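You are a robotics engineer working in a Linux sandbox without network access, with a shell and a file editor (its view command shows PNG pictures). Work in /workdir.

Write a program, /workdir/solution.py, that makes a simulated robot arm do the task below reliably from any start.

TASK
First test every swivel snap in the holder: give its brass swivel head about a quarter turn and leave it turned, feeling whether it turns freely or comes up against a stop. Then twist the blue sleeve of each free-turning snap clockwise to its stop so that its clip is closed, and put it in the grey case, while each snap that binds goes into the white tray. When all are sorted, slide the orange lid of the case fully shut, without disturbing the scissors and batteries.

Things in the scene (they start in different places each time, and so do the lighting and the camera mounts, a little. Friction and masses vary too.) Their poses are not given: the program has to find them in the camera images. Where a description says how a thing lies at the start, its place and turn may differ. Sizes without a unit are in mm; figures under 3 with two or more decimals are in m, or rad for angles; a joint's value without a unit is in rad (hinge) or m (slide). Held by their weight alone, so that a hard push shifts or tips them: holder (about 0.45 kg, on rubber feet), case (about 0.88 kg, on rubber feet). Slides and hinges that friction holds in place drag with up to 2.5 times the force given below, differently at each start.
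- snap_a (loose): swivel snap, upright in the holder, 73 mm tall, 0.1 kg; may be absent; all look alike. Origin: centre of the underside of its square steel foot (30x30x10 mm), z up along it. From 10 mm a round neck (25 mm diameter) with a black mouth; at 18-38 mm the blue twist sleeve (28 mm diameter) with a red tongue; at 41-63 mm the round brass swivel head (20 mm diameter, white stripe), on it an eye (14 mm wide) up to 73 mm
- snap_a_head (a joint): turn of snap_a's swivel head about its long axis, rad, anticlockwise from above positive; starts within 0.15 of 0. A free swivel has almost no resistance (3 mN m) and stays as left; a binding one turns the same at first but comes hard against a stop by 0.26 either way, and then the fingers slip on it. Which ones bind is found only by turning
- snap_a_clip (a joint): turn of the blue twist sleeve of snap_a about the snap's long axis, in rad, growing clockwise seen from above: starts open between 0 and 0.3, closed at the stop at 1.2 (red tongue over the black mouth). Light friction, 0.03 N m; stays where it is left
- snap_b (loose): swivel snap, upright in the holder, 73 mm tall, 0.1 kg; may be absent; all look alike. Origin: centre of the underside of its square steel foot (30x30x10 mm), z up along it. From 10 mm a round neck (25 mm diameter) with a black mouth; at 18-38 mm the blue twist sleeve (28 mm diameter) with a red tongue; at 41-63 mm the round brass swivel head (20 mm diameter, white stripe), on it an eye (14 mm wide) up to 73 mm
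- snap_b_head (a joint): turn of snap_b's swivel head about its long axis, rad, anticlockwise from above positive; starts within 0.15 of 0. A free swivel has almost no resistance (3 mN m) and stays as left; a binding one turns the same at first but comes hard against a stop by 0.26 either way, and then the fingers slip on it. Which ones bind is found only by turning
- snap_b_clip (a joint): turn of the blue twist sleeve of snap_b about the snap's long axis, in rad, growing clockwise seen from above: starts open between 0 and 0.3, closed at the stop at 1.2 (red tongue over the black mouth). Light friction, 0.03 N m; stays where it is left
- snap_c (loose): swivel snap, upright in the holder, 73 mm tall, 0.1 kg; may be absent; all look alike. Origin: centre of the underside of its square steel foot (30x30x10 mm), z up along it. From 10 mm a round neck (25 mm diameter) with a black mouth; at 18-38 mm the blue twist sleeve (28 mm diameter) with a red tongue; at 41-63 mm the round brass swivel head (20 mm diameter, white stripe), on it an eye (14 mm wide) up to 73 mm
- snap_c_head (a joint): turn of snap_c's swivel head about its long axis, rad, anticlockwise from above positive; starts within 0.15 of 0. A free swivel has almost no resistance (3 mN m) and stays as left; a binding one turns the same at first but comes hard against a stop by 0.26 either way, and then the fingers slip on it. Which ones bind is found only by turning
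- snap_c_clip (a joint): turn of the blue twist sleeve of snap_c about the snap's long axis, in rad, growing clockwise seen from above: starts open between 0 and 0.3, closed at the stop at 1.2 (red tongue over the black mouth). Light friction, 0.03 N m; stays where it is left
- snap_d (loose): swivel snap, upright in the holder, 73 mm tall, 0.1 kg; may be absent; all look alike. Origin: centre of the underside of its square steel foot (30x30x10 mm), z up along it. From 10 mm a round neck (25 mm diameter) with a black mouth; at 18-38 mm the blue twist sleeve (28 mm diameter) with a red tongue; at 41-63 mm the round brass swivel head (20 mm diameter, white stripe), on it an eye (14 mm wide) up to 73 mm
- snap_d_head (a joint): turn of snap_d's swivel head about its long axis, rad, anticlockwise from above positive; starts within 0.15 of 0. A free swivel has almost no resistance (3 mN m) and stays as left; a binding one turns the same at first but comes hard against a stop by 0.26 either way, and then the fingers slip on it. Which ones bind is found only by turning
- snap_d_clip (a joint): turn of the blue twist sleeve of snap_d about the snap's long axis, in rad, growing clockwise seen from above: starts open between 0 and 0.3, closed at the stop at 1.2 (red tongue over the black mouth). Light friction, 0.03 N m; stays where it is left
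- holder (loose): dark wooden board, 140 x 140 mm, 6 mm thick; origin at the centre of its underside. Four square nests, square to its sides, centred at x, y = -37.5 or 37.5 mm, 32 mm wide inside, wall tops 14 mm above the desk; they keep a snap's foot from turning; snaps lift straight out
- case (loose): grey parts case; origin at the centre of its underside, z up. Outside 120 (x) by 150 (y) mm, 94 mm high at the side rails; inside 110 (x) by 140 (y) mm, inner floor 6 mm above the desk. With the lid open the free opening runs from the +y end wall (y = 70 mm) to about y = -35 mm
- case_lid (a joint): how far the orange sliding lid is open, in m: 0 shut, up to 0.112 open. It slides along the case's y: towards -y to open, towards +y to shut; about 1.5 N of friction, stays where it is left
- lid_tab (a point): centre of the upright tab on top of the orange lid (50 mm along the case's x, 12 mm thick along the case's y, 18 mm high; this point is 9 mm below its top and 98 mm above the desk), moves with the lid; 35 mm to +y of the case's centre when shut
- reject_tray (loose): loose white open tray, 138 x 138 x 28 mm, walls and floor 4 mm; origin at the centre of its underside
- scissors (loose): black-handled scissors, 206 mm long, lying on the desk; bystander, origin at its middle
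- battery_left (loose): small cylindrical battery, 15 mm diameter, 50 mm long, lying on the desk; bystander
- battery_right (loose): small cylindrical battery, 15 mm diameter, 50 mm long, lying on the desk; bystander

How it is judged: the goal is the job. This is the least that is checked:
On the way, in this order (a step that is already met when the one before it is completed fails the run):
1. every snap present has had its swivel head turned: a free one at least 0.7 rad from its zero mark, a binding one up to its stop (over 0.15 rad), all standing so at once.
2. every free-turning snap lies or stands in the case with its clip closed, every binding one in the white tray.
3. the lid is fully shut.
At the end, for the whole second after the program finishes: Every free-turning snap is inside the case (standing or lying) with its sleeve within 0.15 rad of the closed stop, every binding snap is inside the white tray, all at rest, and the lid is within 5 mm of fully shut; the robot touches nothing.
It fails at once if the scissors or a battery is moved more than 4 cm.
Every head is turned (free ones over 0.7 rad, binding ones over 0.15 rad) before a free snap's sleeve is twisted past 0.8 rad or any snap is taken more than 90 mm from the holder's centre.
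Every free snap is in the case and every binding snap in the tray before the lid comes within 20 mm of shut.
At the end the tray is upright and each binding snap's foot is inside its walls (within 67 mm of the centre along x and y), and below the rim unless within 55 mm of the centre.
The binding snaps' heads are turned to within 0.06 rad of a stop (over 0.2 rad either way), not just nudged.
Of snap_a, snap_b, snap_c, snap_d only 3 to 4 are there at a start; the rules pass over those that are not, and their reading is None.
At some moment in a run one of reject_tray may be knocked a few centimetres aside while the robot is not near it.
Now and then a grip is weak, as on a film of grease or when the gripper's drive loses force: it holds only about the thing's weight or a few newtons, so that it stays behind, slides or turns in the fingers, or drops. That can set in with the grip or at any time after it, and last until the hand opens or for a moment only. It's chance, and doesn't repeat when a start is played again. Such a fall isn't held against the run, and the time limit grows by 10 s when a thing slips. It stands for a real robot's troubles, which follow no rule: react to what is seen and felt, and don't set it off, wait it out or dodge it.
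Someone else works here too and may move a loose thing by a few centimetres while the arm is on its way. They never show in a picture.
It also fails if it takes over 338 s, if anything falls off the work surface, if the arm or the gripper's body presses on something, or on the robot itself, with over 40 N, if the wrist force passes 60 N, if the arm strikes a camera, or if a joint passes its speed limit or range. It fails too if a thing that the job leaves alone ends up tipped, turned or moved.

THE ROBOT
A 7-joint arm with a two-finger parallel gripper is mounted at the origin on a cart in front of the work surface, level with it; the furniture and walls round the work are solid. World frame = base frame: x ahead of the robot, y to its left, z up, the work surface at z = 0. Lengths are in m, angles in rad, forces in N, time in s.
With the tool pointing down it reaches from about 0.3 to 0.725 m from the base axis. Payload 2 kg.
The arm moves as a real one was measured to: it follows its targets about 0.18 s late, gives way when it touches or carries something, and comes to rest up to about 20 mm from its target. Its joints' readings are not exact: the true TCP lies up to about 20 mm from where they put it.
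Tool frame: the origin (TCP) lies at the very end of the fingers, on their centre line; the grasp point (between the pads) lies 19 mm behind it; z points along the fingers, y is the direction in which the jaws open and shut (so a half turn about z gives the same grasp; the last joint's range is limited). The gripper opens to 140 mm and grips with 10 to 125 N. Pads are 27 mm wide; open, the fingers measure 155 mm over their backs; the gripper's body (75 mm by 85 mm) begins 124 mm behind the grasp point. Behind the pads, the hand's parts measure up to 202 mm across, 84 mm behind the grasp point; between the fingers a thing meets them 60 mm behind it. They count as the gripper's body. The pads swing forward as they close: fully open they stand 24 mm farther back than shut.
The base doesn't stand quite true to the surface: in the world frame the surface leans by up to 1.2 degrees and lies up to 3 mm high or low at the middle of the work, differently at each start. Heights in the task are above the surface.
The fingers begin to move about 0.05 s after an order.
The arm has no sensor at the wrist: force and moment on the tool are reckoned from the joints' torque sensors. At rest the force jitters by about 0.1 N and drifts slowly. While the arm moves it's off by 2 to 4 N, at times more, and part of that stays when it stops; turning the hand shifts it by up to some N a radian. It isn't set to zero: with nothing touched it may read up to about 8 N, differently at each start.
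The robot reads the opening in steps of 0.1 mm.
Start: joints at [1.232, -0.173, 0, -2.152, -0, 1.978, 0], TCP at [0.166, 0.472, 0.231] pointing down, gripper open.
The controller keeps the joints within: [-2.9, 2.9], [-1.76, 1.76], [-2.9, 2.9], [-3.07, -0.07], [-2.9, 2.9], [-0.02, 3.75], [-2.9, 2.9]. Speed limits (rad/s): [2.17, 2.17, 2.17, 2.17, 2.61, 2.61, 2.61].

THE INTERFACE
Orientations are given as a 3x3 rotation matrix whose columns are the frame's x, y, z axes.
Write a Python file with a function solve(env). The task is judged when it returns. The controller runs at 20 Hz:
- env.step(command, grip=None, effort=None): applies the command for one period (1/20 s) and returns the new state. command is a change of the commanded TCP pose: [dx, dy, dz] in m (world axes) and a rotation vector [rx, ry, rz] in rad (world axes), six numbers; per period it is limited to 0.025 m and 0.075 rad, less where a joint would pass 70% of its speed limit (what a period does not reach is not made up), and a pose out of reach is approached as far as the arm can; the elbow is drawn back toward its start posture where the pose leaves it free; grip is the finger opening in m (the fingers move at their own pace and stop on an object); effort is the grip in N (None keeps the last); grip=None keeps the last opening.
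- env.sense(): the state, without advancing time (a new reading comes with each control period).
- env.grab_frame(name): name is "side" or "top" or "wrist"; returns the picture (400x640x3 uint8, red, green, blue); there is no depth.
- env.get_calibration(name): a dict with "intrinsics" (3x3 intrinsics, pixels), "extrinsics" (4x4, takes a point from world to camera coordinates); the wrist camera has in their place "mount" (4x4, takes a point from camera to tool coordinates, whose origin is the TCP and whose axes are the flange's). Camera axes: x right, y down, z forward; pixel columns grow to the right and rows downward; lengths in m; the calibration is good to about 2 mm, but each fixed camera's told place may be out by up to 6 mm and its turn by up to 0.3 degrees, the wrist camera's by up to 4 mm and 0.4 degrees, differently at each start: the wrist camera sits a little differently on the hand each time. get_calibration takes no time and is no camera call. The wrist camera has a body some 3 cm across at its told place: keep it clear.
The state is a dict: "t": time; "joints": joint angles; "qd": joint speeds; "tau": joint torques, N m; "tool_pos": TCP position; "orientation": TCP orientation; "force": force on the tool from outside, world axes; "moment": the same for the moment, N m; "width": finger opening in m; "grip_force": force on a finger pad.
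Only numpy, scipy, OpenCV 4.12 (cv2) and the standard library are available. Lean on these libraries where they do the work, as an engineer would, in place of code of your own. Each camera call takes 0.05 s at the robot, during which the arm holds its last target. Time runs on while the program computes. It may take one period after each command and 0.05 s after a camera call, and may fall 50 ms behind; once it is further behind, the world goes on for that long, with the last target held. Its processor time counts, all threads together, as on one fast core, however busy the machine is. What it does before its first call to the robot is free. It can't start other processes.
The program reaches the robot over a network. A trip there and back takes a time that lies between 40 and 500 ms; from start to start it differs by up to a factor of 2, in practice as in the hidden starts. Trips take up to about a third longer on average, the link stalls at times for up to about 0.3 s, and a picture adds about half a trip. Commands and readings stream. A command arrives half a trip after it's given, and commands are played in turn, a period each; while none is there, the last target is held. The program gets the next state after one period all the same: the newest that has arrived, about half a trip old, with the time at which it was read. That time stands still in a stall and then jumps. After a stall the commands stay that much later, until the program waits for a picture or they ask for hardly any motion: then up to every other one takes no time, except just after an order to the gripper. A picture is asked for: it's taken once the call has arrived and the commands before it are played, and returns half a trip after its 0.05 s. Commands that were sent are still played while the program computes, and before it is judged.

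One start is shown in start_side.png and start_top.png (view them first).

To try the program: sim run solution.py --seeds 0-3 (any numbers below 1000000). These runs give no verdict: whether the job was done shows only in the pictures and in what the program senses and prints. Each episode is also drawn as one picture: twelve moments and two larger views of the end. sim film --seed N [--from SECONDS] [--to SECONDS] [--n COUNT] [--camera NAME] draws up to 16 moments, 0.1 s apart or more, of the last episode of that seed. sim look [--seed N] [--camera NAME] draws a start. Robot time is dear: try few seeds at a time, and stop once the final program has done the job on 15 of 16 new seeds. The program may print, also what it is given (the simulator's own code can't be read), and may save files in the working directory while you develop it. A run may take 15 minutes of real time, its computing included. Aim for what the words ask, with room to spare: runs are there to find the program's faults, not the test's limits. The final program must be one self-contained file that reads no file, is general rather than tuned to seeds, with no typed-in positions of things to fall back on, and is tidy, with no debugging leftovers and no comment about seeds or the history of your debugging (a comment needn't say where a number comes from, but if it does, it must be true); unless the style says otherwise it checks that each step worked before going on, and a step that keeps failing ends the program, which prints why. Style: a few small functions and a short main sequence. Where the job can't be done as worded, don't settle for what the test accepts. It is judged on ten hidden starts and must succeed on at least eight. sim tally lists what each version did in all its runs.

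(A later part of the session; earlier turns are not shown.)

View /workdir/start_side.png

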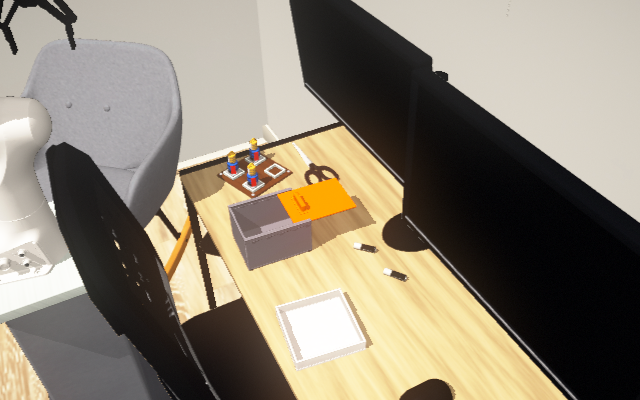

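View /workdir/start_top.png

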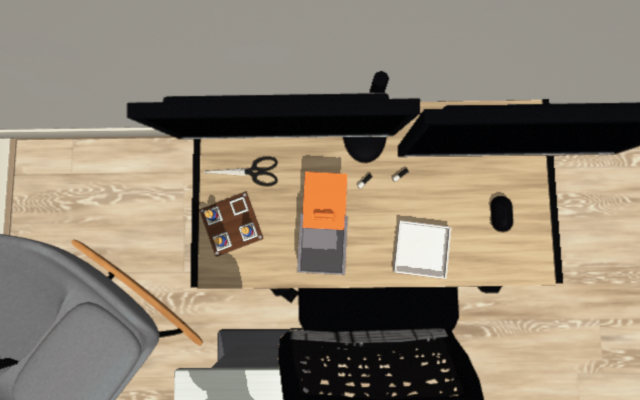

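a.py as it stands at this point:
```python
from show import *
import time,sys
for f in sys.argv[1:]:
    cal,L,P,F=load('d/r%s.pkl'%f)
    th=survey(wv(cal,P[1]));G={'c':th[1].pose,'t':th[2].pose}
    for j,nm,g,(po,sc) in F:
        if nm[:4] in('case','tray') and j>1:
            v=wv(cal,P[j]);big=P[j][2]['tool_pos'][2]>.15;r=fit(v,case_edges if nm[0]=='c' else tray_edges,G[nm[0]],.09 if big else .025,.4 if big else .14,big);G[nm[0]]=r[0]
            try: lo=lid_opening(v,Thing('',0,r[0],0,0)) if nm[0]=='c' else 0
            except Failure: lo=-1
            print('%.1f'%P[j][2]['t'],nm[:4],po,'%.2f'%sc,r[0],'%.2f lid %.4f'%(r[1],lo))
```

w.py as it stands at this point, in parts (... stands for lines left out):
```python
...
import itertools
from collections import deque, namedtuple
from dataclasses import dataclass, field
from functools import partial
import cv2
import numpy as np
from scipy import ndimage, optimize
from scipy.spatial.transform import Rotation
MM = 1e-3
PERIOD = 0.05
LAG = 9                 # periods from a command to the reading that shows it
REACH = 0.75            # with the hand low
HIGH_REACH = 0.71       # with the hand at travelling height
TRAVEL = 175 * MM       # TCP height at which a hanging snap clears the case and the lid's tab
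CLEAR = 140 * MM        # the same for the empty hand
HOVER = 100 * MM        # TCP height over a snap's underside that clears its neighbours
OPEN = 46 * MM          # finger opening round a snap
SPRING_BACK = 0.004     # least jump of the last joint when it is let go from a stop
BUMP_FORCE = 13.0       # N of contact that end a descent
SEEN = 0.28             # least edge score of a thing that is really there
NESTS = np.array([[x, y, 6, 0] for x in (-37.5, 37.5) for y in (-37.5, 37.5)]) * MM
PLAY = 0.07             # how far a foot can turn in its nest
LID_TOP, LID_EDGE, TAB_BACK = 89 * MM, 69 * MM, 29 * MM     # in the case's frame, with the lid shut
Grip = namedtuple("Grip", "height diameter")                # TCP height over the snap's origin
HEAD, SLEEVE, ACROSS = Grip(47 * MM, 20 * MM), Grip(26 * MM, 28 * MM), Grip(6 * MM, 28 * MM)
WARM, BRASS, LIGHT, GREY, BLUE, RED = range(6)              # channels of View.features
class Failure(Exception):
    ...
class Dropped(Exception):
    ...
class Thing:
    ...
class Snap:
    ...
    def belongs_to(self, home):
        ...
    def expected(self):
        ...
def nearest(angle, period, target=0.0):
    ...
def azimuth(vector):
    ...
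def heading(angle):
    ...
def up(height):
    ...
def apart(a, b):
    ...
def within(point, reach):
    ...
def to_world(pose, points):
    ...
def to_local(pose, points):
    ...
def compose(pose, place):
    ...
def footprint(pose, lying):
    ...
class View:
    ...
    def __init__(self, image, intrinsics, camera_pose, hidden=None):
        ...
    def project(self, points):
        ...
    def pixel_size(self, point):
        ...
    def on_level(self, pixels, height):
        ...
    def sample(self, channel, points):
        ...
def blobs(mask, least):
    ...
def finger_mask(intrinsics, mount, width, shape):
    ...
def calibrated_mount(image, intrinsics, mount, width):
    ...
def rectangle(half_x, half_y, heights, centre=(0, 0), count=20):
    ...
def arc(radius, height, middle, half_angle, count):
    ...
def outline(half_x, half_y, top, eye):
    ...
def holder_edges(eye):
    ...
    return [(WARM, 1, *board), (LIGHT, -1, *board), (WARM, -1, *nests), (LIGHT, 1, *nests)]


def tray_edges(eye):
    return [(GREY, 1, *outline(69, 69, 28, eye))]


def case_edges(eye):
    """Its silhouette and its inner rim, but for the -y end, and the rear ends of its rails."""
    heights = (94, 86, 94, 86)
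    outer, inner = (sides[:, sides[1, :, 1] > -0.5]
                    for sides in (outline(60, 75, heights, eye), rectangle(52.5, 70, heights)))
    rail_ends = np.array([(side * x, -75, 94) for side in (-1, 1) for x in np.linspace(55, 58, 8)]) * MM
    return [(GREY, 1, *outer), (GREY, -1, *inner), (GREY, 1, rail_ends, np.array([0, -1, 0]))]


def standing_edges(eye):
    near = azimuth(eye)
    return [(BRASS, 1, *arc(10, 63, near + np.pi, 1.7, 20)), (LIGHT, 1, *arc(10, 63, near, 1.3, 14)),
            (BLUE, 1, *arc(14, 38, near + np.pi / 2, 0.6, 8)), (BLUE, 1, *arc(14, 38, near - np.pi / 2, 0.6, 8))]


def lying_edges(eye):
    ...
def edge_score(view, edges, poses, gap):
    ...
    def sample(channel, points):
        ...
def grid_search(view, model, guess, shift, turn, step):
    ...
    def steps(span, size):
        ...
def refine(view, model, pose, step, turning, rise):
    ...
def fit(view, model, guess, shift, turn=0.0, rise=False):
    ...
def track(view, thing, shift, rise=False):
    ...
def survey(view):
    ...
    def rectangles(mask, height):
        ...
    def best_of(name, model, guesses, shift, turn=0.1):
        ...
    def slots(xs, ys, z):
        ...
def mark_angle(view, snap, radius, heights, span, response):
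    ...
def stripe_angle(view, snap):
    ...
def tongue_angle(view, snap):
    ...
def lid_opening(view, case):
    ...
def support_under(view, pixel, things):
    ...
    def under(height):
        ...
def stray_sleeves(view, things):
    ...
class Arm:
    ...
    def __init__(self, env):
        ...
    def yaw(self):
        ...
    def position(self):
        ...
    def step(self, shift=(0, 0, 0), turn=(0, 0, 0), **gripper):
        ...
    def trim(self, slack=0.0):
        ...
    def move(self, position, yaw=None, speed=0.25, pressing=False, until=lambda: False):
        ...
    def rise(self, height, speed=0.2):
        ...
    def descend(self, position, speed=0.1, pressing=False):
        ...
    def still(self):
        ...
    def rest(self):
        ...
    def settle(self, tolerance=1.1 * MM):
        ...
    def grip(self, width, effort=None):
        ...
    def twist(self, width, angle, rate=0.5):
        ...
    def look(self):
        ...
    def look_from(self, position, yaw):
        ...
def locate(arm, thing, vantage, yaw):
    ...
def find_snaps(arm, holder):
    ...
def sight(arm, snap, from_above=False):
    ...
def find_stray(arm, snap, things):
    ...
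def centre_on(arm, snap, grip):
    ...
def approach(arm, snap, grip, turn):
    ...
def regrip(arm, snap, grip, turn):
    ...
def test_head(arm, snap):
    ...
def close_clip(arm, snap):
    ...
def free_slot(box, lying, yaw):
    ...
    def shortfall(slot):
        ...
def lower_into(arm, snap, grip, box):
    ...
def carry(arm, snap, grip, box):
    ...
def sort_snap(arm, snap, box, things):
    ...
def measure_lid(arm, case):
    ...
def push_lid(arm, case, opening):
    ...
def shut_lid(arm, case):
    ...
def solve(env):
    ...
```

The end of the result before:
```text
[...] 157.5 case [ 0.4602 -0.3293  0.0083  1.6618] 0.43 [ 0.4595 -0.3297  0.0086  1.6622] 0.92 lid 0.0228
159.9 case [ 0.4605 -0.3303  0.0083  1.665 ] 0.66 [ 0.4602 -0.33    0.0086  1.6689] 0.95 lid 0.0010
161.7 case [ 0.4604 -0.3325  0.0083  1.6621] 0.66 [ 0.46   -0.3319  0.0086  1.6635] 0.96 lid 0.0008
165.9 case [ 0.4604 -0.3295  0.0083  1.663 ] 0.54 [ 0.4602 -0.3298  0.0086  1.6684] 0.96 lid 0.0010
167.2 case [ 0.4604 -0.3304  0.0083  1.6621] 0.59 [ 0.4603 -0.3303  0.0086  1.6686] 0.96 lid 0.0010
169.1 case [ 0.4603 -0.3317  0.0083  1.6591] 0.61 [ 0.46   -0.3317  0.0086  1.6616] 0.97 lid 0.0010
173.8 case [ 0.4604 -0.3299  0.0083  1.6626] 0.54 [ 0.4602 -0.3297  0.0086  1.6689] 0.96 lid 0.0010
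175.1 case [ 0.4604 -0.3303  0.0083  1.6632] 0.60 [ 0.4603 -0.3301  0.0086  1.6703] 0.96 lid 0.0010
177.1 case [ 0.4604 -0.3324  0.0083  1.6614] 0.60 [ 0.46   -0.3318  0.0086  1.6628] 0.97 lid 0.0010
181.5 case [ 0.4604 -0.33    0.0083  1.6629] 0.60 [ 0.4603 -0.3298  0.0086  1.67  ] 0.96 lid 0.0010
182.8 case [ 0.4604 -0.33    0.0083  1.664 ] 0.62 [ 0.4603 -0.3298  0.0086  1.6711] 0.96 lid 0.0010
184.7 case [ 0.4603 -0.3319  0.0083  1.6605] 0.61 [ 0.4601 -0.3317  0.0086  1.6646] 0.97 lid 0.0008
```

```bash
cd /workdir; python3 - <<'E'
s=open('w.py').read()
a=s.index('def case_edges');b=s.index('def standing_edges')
s=s[:a]+'''def case_edges(eye):
    """Its silhouette and both edges of its rim, but for the -y end, and the rear ends of its rails."""
    heights = (94, 86, 94, 86)
    silhouette, outer, inner = (sides[:, sides[1, :, 1] > -0.5] for sides in (
        outline(60, 75, heights, eye), rectangle(60, 75, heights), rectangle(52.5, 70, heights)))
    rail_ends = np.array([(side * x, -75, 94) for side in (-1, 1) for x in np.linspace(55, 58, 8)]) * MM
    return [(WARM, -1, *silhouette), (GREY, 1, *outer), (GREY, -1, *inner),
            (GREY, 1, rail_ends, np.array([0, -1, 0]))]


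'''+s[b:]
open('w.py','w').write(s)
E
python3 a.py 1854 1855 1857 1858 | grep case
```

```text
survey case [ 0.4629 -0.1527  0.      1.7012] 0.6711808029486208
121.4 case [ 0.465  -0.1704  0.0094  1.6918] 0.56 [ 0.4727 -0.1696  0.0094  1.6915] 0.60 lid 0.1045
123.4 case [ 0.4606 -0.171   0.0094  1.6928] 0.49 [ 0.4729 -0.1692  0.01    1.6974] 0.55 lid 0.1040
129.8 case [ 0.4581 -0.1692  0.0094  1.6968] 0.45 [ 0.4728 -0.167   0.01    1.7012] 0.50 lid 0.1033
132.6 case [ 0.471  -0.1693  0.0077  1.6927] 0.71 [ 0.4707 -0.1693  0.007   1.6963] 0.80 lid 0.1070
135.8 case [ 0.4704 -0.1672  0.0077  1.6936] 0.52 [ 0.4699 -0.1675  0.007   1.6951] 0.56 lid 0.1098
139.4 case [ 0.4696 -0.1665  0.0077  1.6953] 0.44 [ 0.4687 -0.1663  0.007   1.701 ] 0.51 lid 0.1043
141.4 case [ 0.4703 -0.1662  0.0077  1.6912] 0.40 [ 0.4698 -0.1652  0.007   1.6825] 0.51 lid 0.0688
143.2 case [ 0.4704 -0.166   0.0077  1.6928] 0.48 [ 0.47   -0.1654  0.007   1.6899] 0.63 lid 0.0340
145.0 case [ 0.4706 -0.166   0.0077  1.6956] 0.61 [ 0.4707 -0.1655  0.007   1.6958] 0.77 lid 0.0010
145.9 case [ 0.4705 -0.1659  0.0077  1.6963] 0.59 [ 0.4707 -0.1653  0.007   1.6966] 0.77 lid 0.0010
148.0 case [ 0.4698 -0.1677  0.0077  1.692 ] 0.54 [ 0.4701 -0.1672  0.007   1.6934] 0.76 lid 0.0003
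survey case [ 0.4598 -0.2339  0.      1.6862] 0.6857657919124681
93.7 case [ 0.4623 -0.25    0.005   1.668 ] 0.60 [ 0.4614 -0.25    0.0054  1.6694] 0.71 lid 0.1085
95.8 case [ 0.4516 -0.2506  0.005   1.6678] 0.60 [ 0.4606 -0.2497  0.0048  1.6698] 0.67 lid 0.1085
104.5 case [ 0.449  -0.2497  0.005   1.6742] 0.54 [ 0.4626 -0.2486  0.0048  1.6672] 0.61 lid 0.1073
123.7 case [ 0.4615 -0.2511  0.0041  1.669 ] 0.61 [ 0.4614 -0.2511  0.0042  1.6689] 0.72 lid 0.1085
126.6 case [ 0.4618 -0.2496  0.0041  1.6666] 0.79 [ 0.4618 -0.2496  0.0049  1.6665] 0.85 lid -1.0000
132.4 case [ 0.4618 -0.2483  0.0041  1.6678] 0.79 [ 0.462  -0.2482  0.0049  1.668 ] 0.85 lid 0.1093
135.7 case [ 0.461  -0.2498  0.0022  1.6666] 0.70 [ 0.4609 -0.2498  0.0024  1.6688] 0.80 lid 0.1110
138.8 case [ 0.4386 -0.2491  0.0022  1.6765] 0.39 [ 0.4602 -0.2468  0.0024  1.6679] 0.61 lid 0.1133
survey case [ 0.4617 -0.3197  0.      1.684 ] 0.6487020375777264
99.1 case [ 0.4531 -0.3337  0.0111  1.6644] 0.62 [ 0.461  -0.3329  0.0119  1.6657] 0.67 lid 0.1028
101.8 case [ 0.4473 -0.334   0.0111  1.6702] 0.54 [ 0.461  -0.3326  0.0118  1.6694] 0.54 lid 0.1015
108.3 case [ 0.4451 -0.3335  0.0111  1.665 ] 0.49 [ 0.4613 -0.3317  0.0118  1.6705] 0.50 lid 0.1008
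129.7 case [ 0.4598 -0.3341  0.0101  1.6635] 0.59 [ 0.4603 -0.3341  0.0105  1.6632] 0.65 lid 0.1025
132.4 case [ 0.4612 -0.3325  0.0101  1.6637] 0.69 [ 0.4613 -0.3325  0.011   1.664 ] 0.77 lid 0.1038
138.0 case [ 0.461  -0.332   0.0101  1.6647] 0.67 [ 0.4611 -0.3319  0.011   1.6643] 0.76 lid 0.1033
141.1 case [ 0.4596 -0.3331  0.0079  1.6636] 0.72 [ 0.4596 -0.3331  0.0084  1.663 ] 0.80 lid 0.1053
144.3 case [ 0.4579 -0.3309  0.0079  1.6658] 0.42 [ 0.458  -0.331   0.0084  1.6674] 0.52 lid 0.1093
148.0 case [ 0.4348 -0.3332  0.0079  1.6675] 0.42 [ 0.4572 -0.3301  0.0084  1.6756] 0.45 lid 0.1068
survey case [ 0.487  -0.2737  0.      1.6965] 0.7290353580397002
101.1 case [ 0.4803 -0.29    0.0057  1.6798] 0.58 [ 0.4859 -0.2894  0.0057  1.6834] 0.64 lid 0.1080
103.4 case [ 0.4749 -0.2907  0.0057  1.6825] 0.52 [ 0.4877 -0.2899  0.0049  1.6708] 0.50 lid 0.1053
109.7 case [ 0.4729 -0.2891  0.0057  1.6954] 0.47 [ 0.4879 -0.2887  0.0049  1.6718] 0.50 lid 0.1053
130.9 case [ 0.4782 -0.2915  0.0047  1.6779] 0.58 [ 0.4869 -0.2905  0.005   1.6781] 0.56 lid 0.1063
133.7 case [ 0.4865 -0.2898  0.0047  1.6795] 0.72 [ 0.4865 -0.2897  0.0062  1.68  ] 0.80 lid 0.0770
139.6 case [ 0.4869 -0.2884  0.0047  1.6797] 0.74 [ 0.4869 -0.2882  0.0062  1.6815] 0.81 lid 0.1070
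142.6 case [ 0.4856 -0.29    0.0032  1.6804] 0.63 [ 0.4857 -0.29    0.0035  1.6801] 0.72 lid 0.1085
145.9 case [ 0.485  -0.2882  0.0032  1.6772] 0.52 [ 0.4854 -0.288   0.0035  1.6762] 0.64 lid 0.1110
149.4 case [ 0.4842 -0.2872  0.0032  1.6799] 0.50 [ 0.4844 -0.2866  0.0035  1.6826] 0.52 lid 0.1075
151.4 case [ 0.4851 -0.2871  0.0032  1.6777] 0.50 [ 0.4851 -0.2864  0.0035  1.6784] 0.60 lid 0.0723
153.4 case [ 0.4852 -0.287   0.0032  1.6799] 0.67 [ 0.4853 -0.2864  0.0035  1.6802] 0.73 lid 0.0370
155.3 case [ 0.4855 -0.287   0.0032  1.682 ] 0.65 [ 0.486  -0.2863  0.0035  1.6834] 0.77 lid 0.0008
156.2 case [ 0.4853 -0.287   0.0032  1.6819] 0.62 [ 0.4859 -0.2864  0.0035  1.6846] 0.76 lid 0.0008
158.2 case [ 0.4855 -0.2892  0.0032  1.6813] 0.51 [ 0.486  -0.288   0.0035  1.6823] 0.76 lid 0.0003
```

```bash
cd /workdir; cat w.py devwrap.py > dev.py; sim run dev.py --seeds 8-13 > o.txt; grep -E 'seed|peaks|Done|Stopped|slipped|snaps|head|clip|twist|pkl|Error|File|not seen|stray|place|lid' o.txt | cut -c1-170 | grep -v drawn
```

```text
seed 8: ran (199.23 s, 3.17 s of it while the program computed)
  peaks (forces smoothed over 0.04 s; joint_speed as a share of its limit): {'wrist_N': 6.67, 'joint_speed': 0.58}; upsets: ['case was moved 16 mm at 10.4 s', 'reject_tra
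    7.0 snaps [0.57 0.6  0.56 0.52] 0.06373190874477785 0.060663597776975386
    22.2    twist 0.80 gf 9.6 dq 0.0059
    22.5   head 0.29 True [ 0.5148 -0.0757 -0.0021  0.0687]
    36.1    twist 0.85 gf 9.3 dq 0.0038
    36.5   head 0.28 False [ 0.5149 -0.0753  0.0004  0.067 ]
    41.2    twist 0.40 gf 9.5 dq 0.0065
    41.6   head 0.30 True [ 0.5148 -0.0753  0.0004  0.0663]
    52.9    twist 0.80 gf 9.6 dq 0.0006
    53.3   head 0.76 False [ 0.5138 -0.0759 -0.0026  0.0668]
    57.3    twist 0.80 gf 9.7 dq 0.0011
    57.8   head 1.58 False [ 0.5133 -0.0758 -0.0026  0.0639]
    68.3    twist 0.80 gf 9.2 dq 0.0010
    68.8   head 0.76 False [ 0.5142 -0.0757 -0.0009  0.0657]
    72.5    twist 0.80 gf 9.4 dq 0.0011
    72.9   head 1.58 False [ 0.5139 -0.0758 -0.0009  0.0654]
    93.2   place [ 0.1379 -0.2443 -2.7405] [0.03  0.03  0.004 0.   ] 0.6832283450031089
    118.4   place [ 0.2392 -0.1692 -2.1759] [ 0.03  -0.03   0.004  0.   ] 0.6787289020702453
    136.0    twist -1.15 gf 5.4 dq 0.0075
    136.4   clip -0.02 [ 0.5137 -0.0756 -0.0032  0.0671]
    148.6   place [-0.2138 -0.0644 -3.5069] [0.02  0.038 0.006 0.   ] 0.520096313021174
    163.8    twist -1.22 gf 4.9 dq 0.0034
    164.3   clip -0.00 [ 0.514  -0.0752 -0.0014  0.0646]
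    177.3   place [-0.0594  0.0729 -2.9363] [ 0.02  -0.005  0.006  0.   ] 0.5599559756629859
    182.8 lid 0.10825000000000001
    186.2   lid 0.1110 [-0.003  -0.0971  0.129 ] [3.6202 6.3733 2.8158]
    190.0   lid 0.1033 [-0.0021 -0.0924  0.089 ] [5.2421 7.599  6.9339]
    192.0   lid 0.0683 [-0.0022 -0.0573  0.0892] [7.7544 5.2325 6.5062]
    194.0   lid 0.0328 [-0.0023 -0.022   0.0893] [6.174  8.0797 7.6653]
    195.8   lid 0.0010 [-0.0023  0.0098  0.0894] [8.3526 8.6532 8.05  ]
    197.8   lid 0.0005 [0.0003 0.005  0.138 ] [3.7222 7.4358 2.0274]
    197.8 Done: 2 in the case, 2 in the tray, lid shut.
    /workdir/d/r2023.pkl
seed 9: ran (90.4 s, 2.06 s of it while the program computed)
  peaks (forces smoothed over 0.04 s; joint_speed as a share of its limit): {'wrist_N': 3.76, 'joint_speed': 0.58}; upsets: ['case was moved 22 mm at 9.9 s', 'reject_tray
    6.2 snaps [0.43 0.44 0.32 0.4 ] 0.22115768611764697 -0.18404038453798968
    16.5    twist 0.80 gf 9.6 dq 0.0052
    16.8   head 0.29 True [ 0.5173 -0.0526 -0.002  -0.1778]
    26.0    twist 0.80 gf 9.0 dq 0.0050
    26.3   head 0.28 True [ 0.5176 -0.0522  0.0003 -0.1769]
    37.6    twist 0.89 gf 9.4 dq 0.0007
    38.1   head 0.76 False [ 0.5165 -0.053  -0.0024 -0.1784]
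    41.7    twist 0.80 gf 9.5 dq 0.0009
    42.0   head 1.58 False [ 0.5164 -0.0532 -0.0024 -0.1787]
    51.1    twist 0.80 gf 8.7 dq 0.0007
    51.4   head 0.84 False [ 0.517  -0.0529 -0.0006 -0.1778]
    54.9    twist 0.73 gf 8.8 dq 0.0010
    55.1   head 1.59 False [ 0.517  -0.053  -0.0006 -0.1797]
    76.9   place [-0.1207 -0.1779 -1.0914] [0.03  0.03  0.004 0.   ] 0.6591786557004293
    79.3 not seen 0.2766796875
    81.8   strays []
    83.5   strays []
    86.3   strays [array([ 0.5656, -0.0377,  0.0036])]
    89.0   strays []
    89.0 Stopped: a snap got away and cannot be found.
    /workdir/d/r2021.pkl
seed 10: ran (147.57 s, 2.7 s of it while the program computed)
  peaks (forces smoothed over 0.04 s; joint_speed as a share of its limit): {'wrist_N': 6.68, 'joint_speed': 0.55}; upsets: ['reject_tray knocked at 51.6 s']
    6.4 snaps [0.   0.55 0.64 0.59] -0.049193312316694104 -0.47428318359410954
    16.9    twist 0.80 gf 9.3 dq 0.0072
    17.2   head 0.32 True [ 0.4795 -0.0802  0.0042 -0.4674]
    29.6    twist 0.80 gf 9.4 dq 0.0001
    30.0   head 0.78 False [ 0.4781 -0.0816  0.0017 -0.4688]
    33.7    twist 0.80 gf 9.5 dq 0.0003
    34.0   head 1.55 False [ 0.4784 -0.081   0.0017 -0.471 ]
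    43.8    twist 0.80 gf 9.2 dq 0.0006
    44.2   head 0.88 False [ 0.4786 -0.0815  0.0034 -0.4689]
    47.6    twist 0.69 gf 9.3 dq 0.0007
    47.9   head 1.57 False [ 0.4786 -0.0813  0.0034 -0.4698]
    69.4   place [ 0.328  -0.1857 -3.533 ] [0.03  0.03  0.004 0.   ] 0.671315860583878
    85.7    twist -1.21 gf 5.4 dq 0.0076
    86.0   clip -0.03 [ 0.4778 -0.0805  0.0007 -0.468 ]
    99.8   place [-0.1037 -0.0091 -5.5594] [0.02  0.038 0.006 0.   ] 0.51983252482234
    114.1    twist -1.10 gf 4.8 dq 0.0056
    114.4   clip -0.03 [ 0.4781 -0.081   0.0027 -0.4721]
    126.9   place [ 0.0354  0.0202 -1.6001] [ 0.02  -0.005  0.006  0.   ] 0.5569581030266375
    132.3 lid 0.10675000000000001
    135.3   lid 0.1100 [-0.0036 -0.0959  0.1293] [5.1384 3.4302 4.5106]
    138.9   lid 0.0985 [-0.0027 -0.0864  0.088 ] [6.4695 1.6194 8.4693]
    140.8   lid 0.0625 [-0.0022 -0.0507  0.0884] [6.9926 4.7729 8.1087]
    142.6   lid 0.0268 [-0.0026 -0.0155  0.0888] [6.0194 2.9215 9.1231]
    144.1   lid 0.0008 [-0.0027  0.0109  0.089 ] [7.6952 6.8157 8.3682]
    146.1   lid 0.0005 [-0.0009  0.007   0.1365] [4.5357 4.6427 1.7806]
    146.1 Done: 2 in the case, 1 in the tray, lid shut.
    /workdir/d/r2019.pkl
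seed 11: ran (2.17 s, 0.31 s of it while the program computed)
  peaks (forces smoothed over 0.04 s; joint_speed as a share of its limit): {'wrist_N': 0.31, 'joint_speed': 0.0}
    0.8 Stopped: the top camera does not show the case.
    /workdir/d/r2020.pkl
seed 12: ran (194.66 s, 3.02 s of it while the program computed)
  peaks (forces smoothed over 0.04 s; joint_speed as a share of its limit): {'wrist_N': 8.96, 'joint_speed': 0.59}; upsets: ['reject_tray knocked at 10.5 s']
    6.2 snaps [0.6  0.48 0.64 0.42] 0.13076484874444994 0.052633721900191006
    16.9    twist 0.80 gf 9.8 dq 0.0060
    17.2   head 0.25 True [ 0.5017  0.0099 -0.0056  0.0584]
    26.8    twist 0.88 gf 8.8 dq 0.0000
    27.2   head 0.76 False [ 0.5014  0.0101 -0.0016  0.0548]
    30.9    twist 0.80 gf 9.2 dq 0.0002
    31.2   head 1.57 False [ 0.5014  0.0106 -0.0016  0.0616]
    42.1    twist 0.80 gf 10.1 dq 0.0062
    42.5   head 0.25 True [ 0.5009  0.0089 -0.0058  0.0562]
    53.2    twist 0.80 gf 9.8 dq 0.0010
    53.7   head 0.79 False [ 0.5014  0.0094 -0.0037  0.0584]
    57.4    twist 0.78 gf 9.6 dq 0.0009
    57.7   head 1.63 False [ 0.5011  0.0099 -0.0037  0.0573]
    79.3   place [-0.8505  0.4637 -4.529 ] [0.03  0.03  0.004 0.   ] 0.6500096983392394
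    106.7   place [ 0.0665 -0.1599 -3.7018] [ 0.03  -0.03   0.004  0.   ] 0.6873427820580668
    123.3    twist -1.36 gf 4.8 dq 0.0036
    123.7   clip -0.00 [ 0.501   0.0108 -0.0019  0.0613]
    138.4   place [-0.11    0.0543 -4.9435] [0.02  0.038 0.006 0.   ] 0.4795741928685702
    153.8    twist -1.27 gf 5.0 dq 0.0041
    154.2   clip 0.03 [ 0.5008  0.0094 -0.0048  0.0521]
    160.0    twist -0.20 gf 7.6 dq 0.0074
    160.4   clip -0.01 [ 0.5007  0.0093 -0.0048  0.0514]
    173.5   place [-0.2194  0.0735 -3.3153] [ 0.02  -0.005  0.006  0.   ] 0.516066189164079
    179.0 lid 0.10725000000000001
    182.0   lid 0.1103 [-0.0033 -0.0973  0.1292] [ 3.0822  3.4642 -0.2544]
    185.8   lid 0.0965 [-0.0018 -0.0847  0.0908] [6.1985 7.3038 7.5737]
    187.8   lid 0.0615 [-0.0017 -0.05    0.0904] [6.3156 5.5506 5.535 ]
    189.7   lid 0.0263 [-0.0019 -0.0143  0.0899] [4.7762 5.5304 4.0368]
    191.2   lid 0.0008 [-0.0022  0.0112  0.0895] [6.8908 6.9321 5.2567]
    193.2   lid 0.0005 [-0.0026  0.0082  0.1364] [ 2.1863  3.8035 -2.0184]
    193.2 Done: 2 in the case, 2 in the tray, lid shut.
    /workdir/d/r2051.pkl
seed 13: ran (163.72 s, 2.82 s of it while the program computed)
  peaks (forces smoothed over 0.04 s; joint_speed as a share of its limit): {'wrist_N': 8.87, 'joint_speed': 0.55}; upsets: ['case was moved 32 mm at 10.1 s', 'reject_tra
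    6.5 snaps [0.01 0.59 0.6  0.44] -0.04417487959652089 0.2086628405330313
    18.0    twist 0.80 gf 9.6 dq 0.0005
    18.5   head 0.77 False [ 0.5208 -0.0251  0.0021  0.216 ]
    22.4    twist 0.80 gf 9.7 dq 0.0007
    22.8   head 1.58 False [ 0.5206 -0.0252  0.0021  0.2151]
    36.7    twist 0.80 gf 9.4 dq 0.0005
    37.2   head 0.87 False [ 0.5197 -0.0262  0.0008  0.213 ]
    41.0    twist 0.70 gf 9.6 dq 0.0013
    41.5   head 1.58 False [ 0.5195 -0.0259  0.0008  0.2113]
    52.1    twist 0.80 gf 9.2 dq 0.0075
    52.6   head 0.31 True [ 0.5202 -0.0257  0.0023  0.2133]
    77.2   place [ 0.243  -0.2175 -4.4705] [0.03  0.03  0.004 0.   ] 0.6593027104923526
    95.0    twist -1.14 gf 4.7 dq 0.0038
    95.5   clip -0.01 [ 0.5206 -0.0245  0.0033  0.2169]
    110.9   place [-0.0079 -0.0627 -5.4225] [0.02  0.038 0.006 0.   ] 0.4935172923713782
    127.2    twist -1.27 gf 5.0 dq 0.0064
    127.6   clip -0.04 [ 0.5197 -0.0257  0.      0.2144]
    141.2   place [ 0.173  -0.1187 -4.1531] [ 0.02  -0.005  0.006  0.   ] 0.5323336600706885
    147.0 lid 0.11150000000000002
    149.7   lid 0.1150 [-0.0059 -0.1028  0.1286] [3.3836 6.2314 3.2031]
    153.7   lid 0.1083 [-0.0009 -0.0964  0.0881] [7.0881 7.793  6.8207]
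    155.9   lid 0.0725 [-0.0004 -0.0613  0.0884] [7.4351 6.6929 8.3463]
    158.0   lid 0.0375 [-0.0009 -0.0262  0.0887] [8.6967 7.2178 7.1565]
    160.1   lid 0.0010 [-0.0011  0.0099  0.089 ] [7.0981 6.8616 7.623 ]
    162.2   lid 0.0008 [-0.0006  0.0072  0.1358] [4.0461 5.5874 2.3192]
    162.2 Done: 2 in the case, 1 in the tray, lid shut.
    /workdir/d/r2062.pkl
```

```bash
cd /workdir; grep -E 'peaks|survey' o.txt | cut -c 1-250; python3 show.py 2021 0.3 9 2021 76 90 2020 0 2
```

View /workdir/d/m.png

```text
  peaks (forces smoothed over 0.04 s; joint_speed as a share of its limit): {'wrist_N': 6.67, 'joint_speed': 0.58}; upsets: ['case was moved 16 mm at 10.4 s', 'reject_tray knocked at 25.6 s']
    1.0 survey holder [ 0.506  -0.0668  0.      0.0801] 0.6852091683281792
    1.0 survey case [ 0.4986 -0.2361  0.      1.5426] 0.6733186682876275
    1.0 survey tray [ 0.5059 -0.499   0.      2.4926] 0.959475326538086
  peaks (forces smoothed over 0.04 s; joint_speed as a share of its limit): {'wrist_N': 3.76, 'joint_speed': 0.58}; upsets: ['case was moved 22 mm at 9.9 s', 'reject_tray knocked at 43.0 s']
    0.8 survey holder [ 0.5167 -0.04    0.     -0.1672] 0.674419085184733
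    0.8 survey case [ 0.513  -0.2469  0.      1.5815] 0.6202665445755939
    0.8 survey tray [ 0.5056 -0.4641  0.      2.1852] 0.9442729949951172
  peaks (forces smoothed over 0.04 s; joint_speed as a share of its limit): {'wrist_N': 6.68, 'joint_speed': 0.55}; upsets: ['reject_tray knocked at 51.6 s']
    0.8 survey holder [ 0.4716 -0.0672  0.     -0.4563] 0.6063127517700195
    0.9 survey case [ 0.4826 -0.2708  0.      1.6027] 0.6769091547751913
    0.9 survey tray [ 0.5182 -0.4982  0.      1.3828] 0.970365047454834
  peaks (forces smoothed over 0.04 s; joint_speed as a share of its limit): {'wrist_N': 0.31, 'joint_speed': 0.0}
    0.8 survey holder [ 0.4554 -0.092   0.     -0.1692] 0.6550219853719076
    0.8 survey case None 0
  peaks (forces smoothed over 0.04 s; joint_speed as a share of its limit): {'wrist_N': 8.96, 'joint_speed': 0.59}; upsets: ['reject_tray knocked at 10.5 s']
    0.9 survey holder [0.4926 0.0222 0.     0.0673] 0.6569253073798286
    0.9 survey case [ 0.4704 -0.1983  0.      1.6738] 0.6563085439253826
    0.9 survey tray [ 0.5455 -0.4078  0.      1.901 ] 0.9326148986816406
  peaks (forces smoothed over 0.04 s; joint_speed as a share of its limit): {'wrist_N': 8.87, 'joint_speed': 0.55}; upsets: ['case was moved 32 mm at 10.1 s', 'reject_tray knocked at 53.2 s']
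    1.0 survey holder [ 0.5164 -0.0129  0.      0.227 ] 0.5984608862135146
    1.1 survey case [ 0.4879 -0.2181  0.      1.5958] 0.6992670175980549
    1.1 survey tray [ 0.4459 -0.479   0.      1.5382] 0.9522232055664063
mount [0.474  1.8151 0.9355]
mount [0.474  1.8151 0.9355]
mount [-2.7032  1.9213 -1.0741]
```

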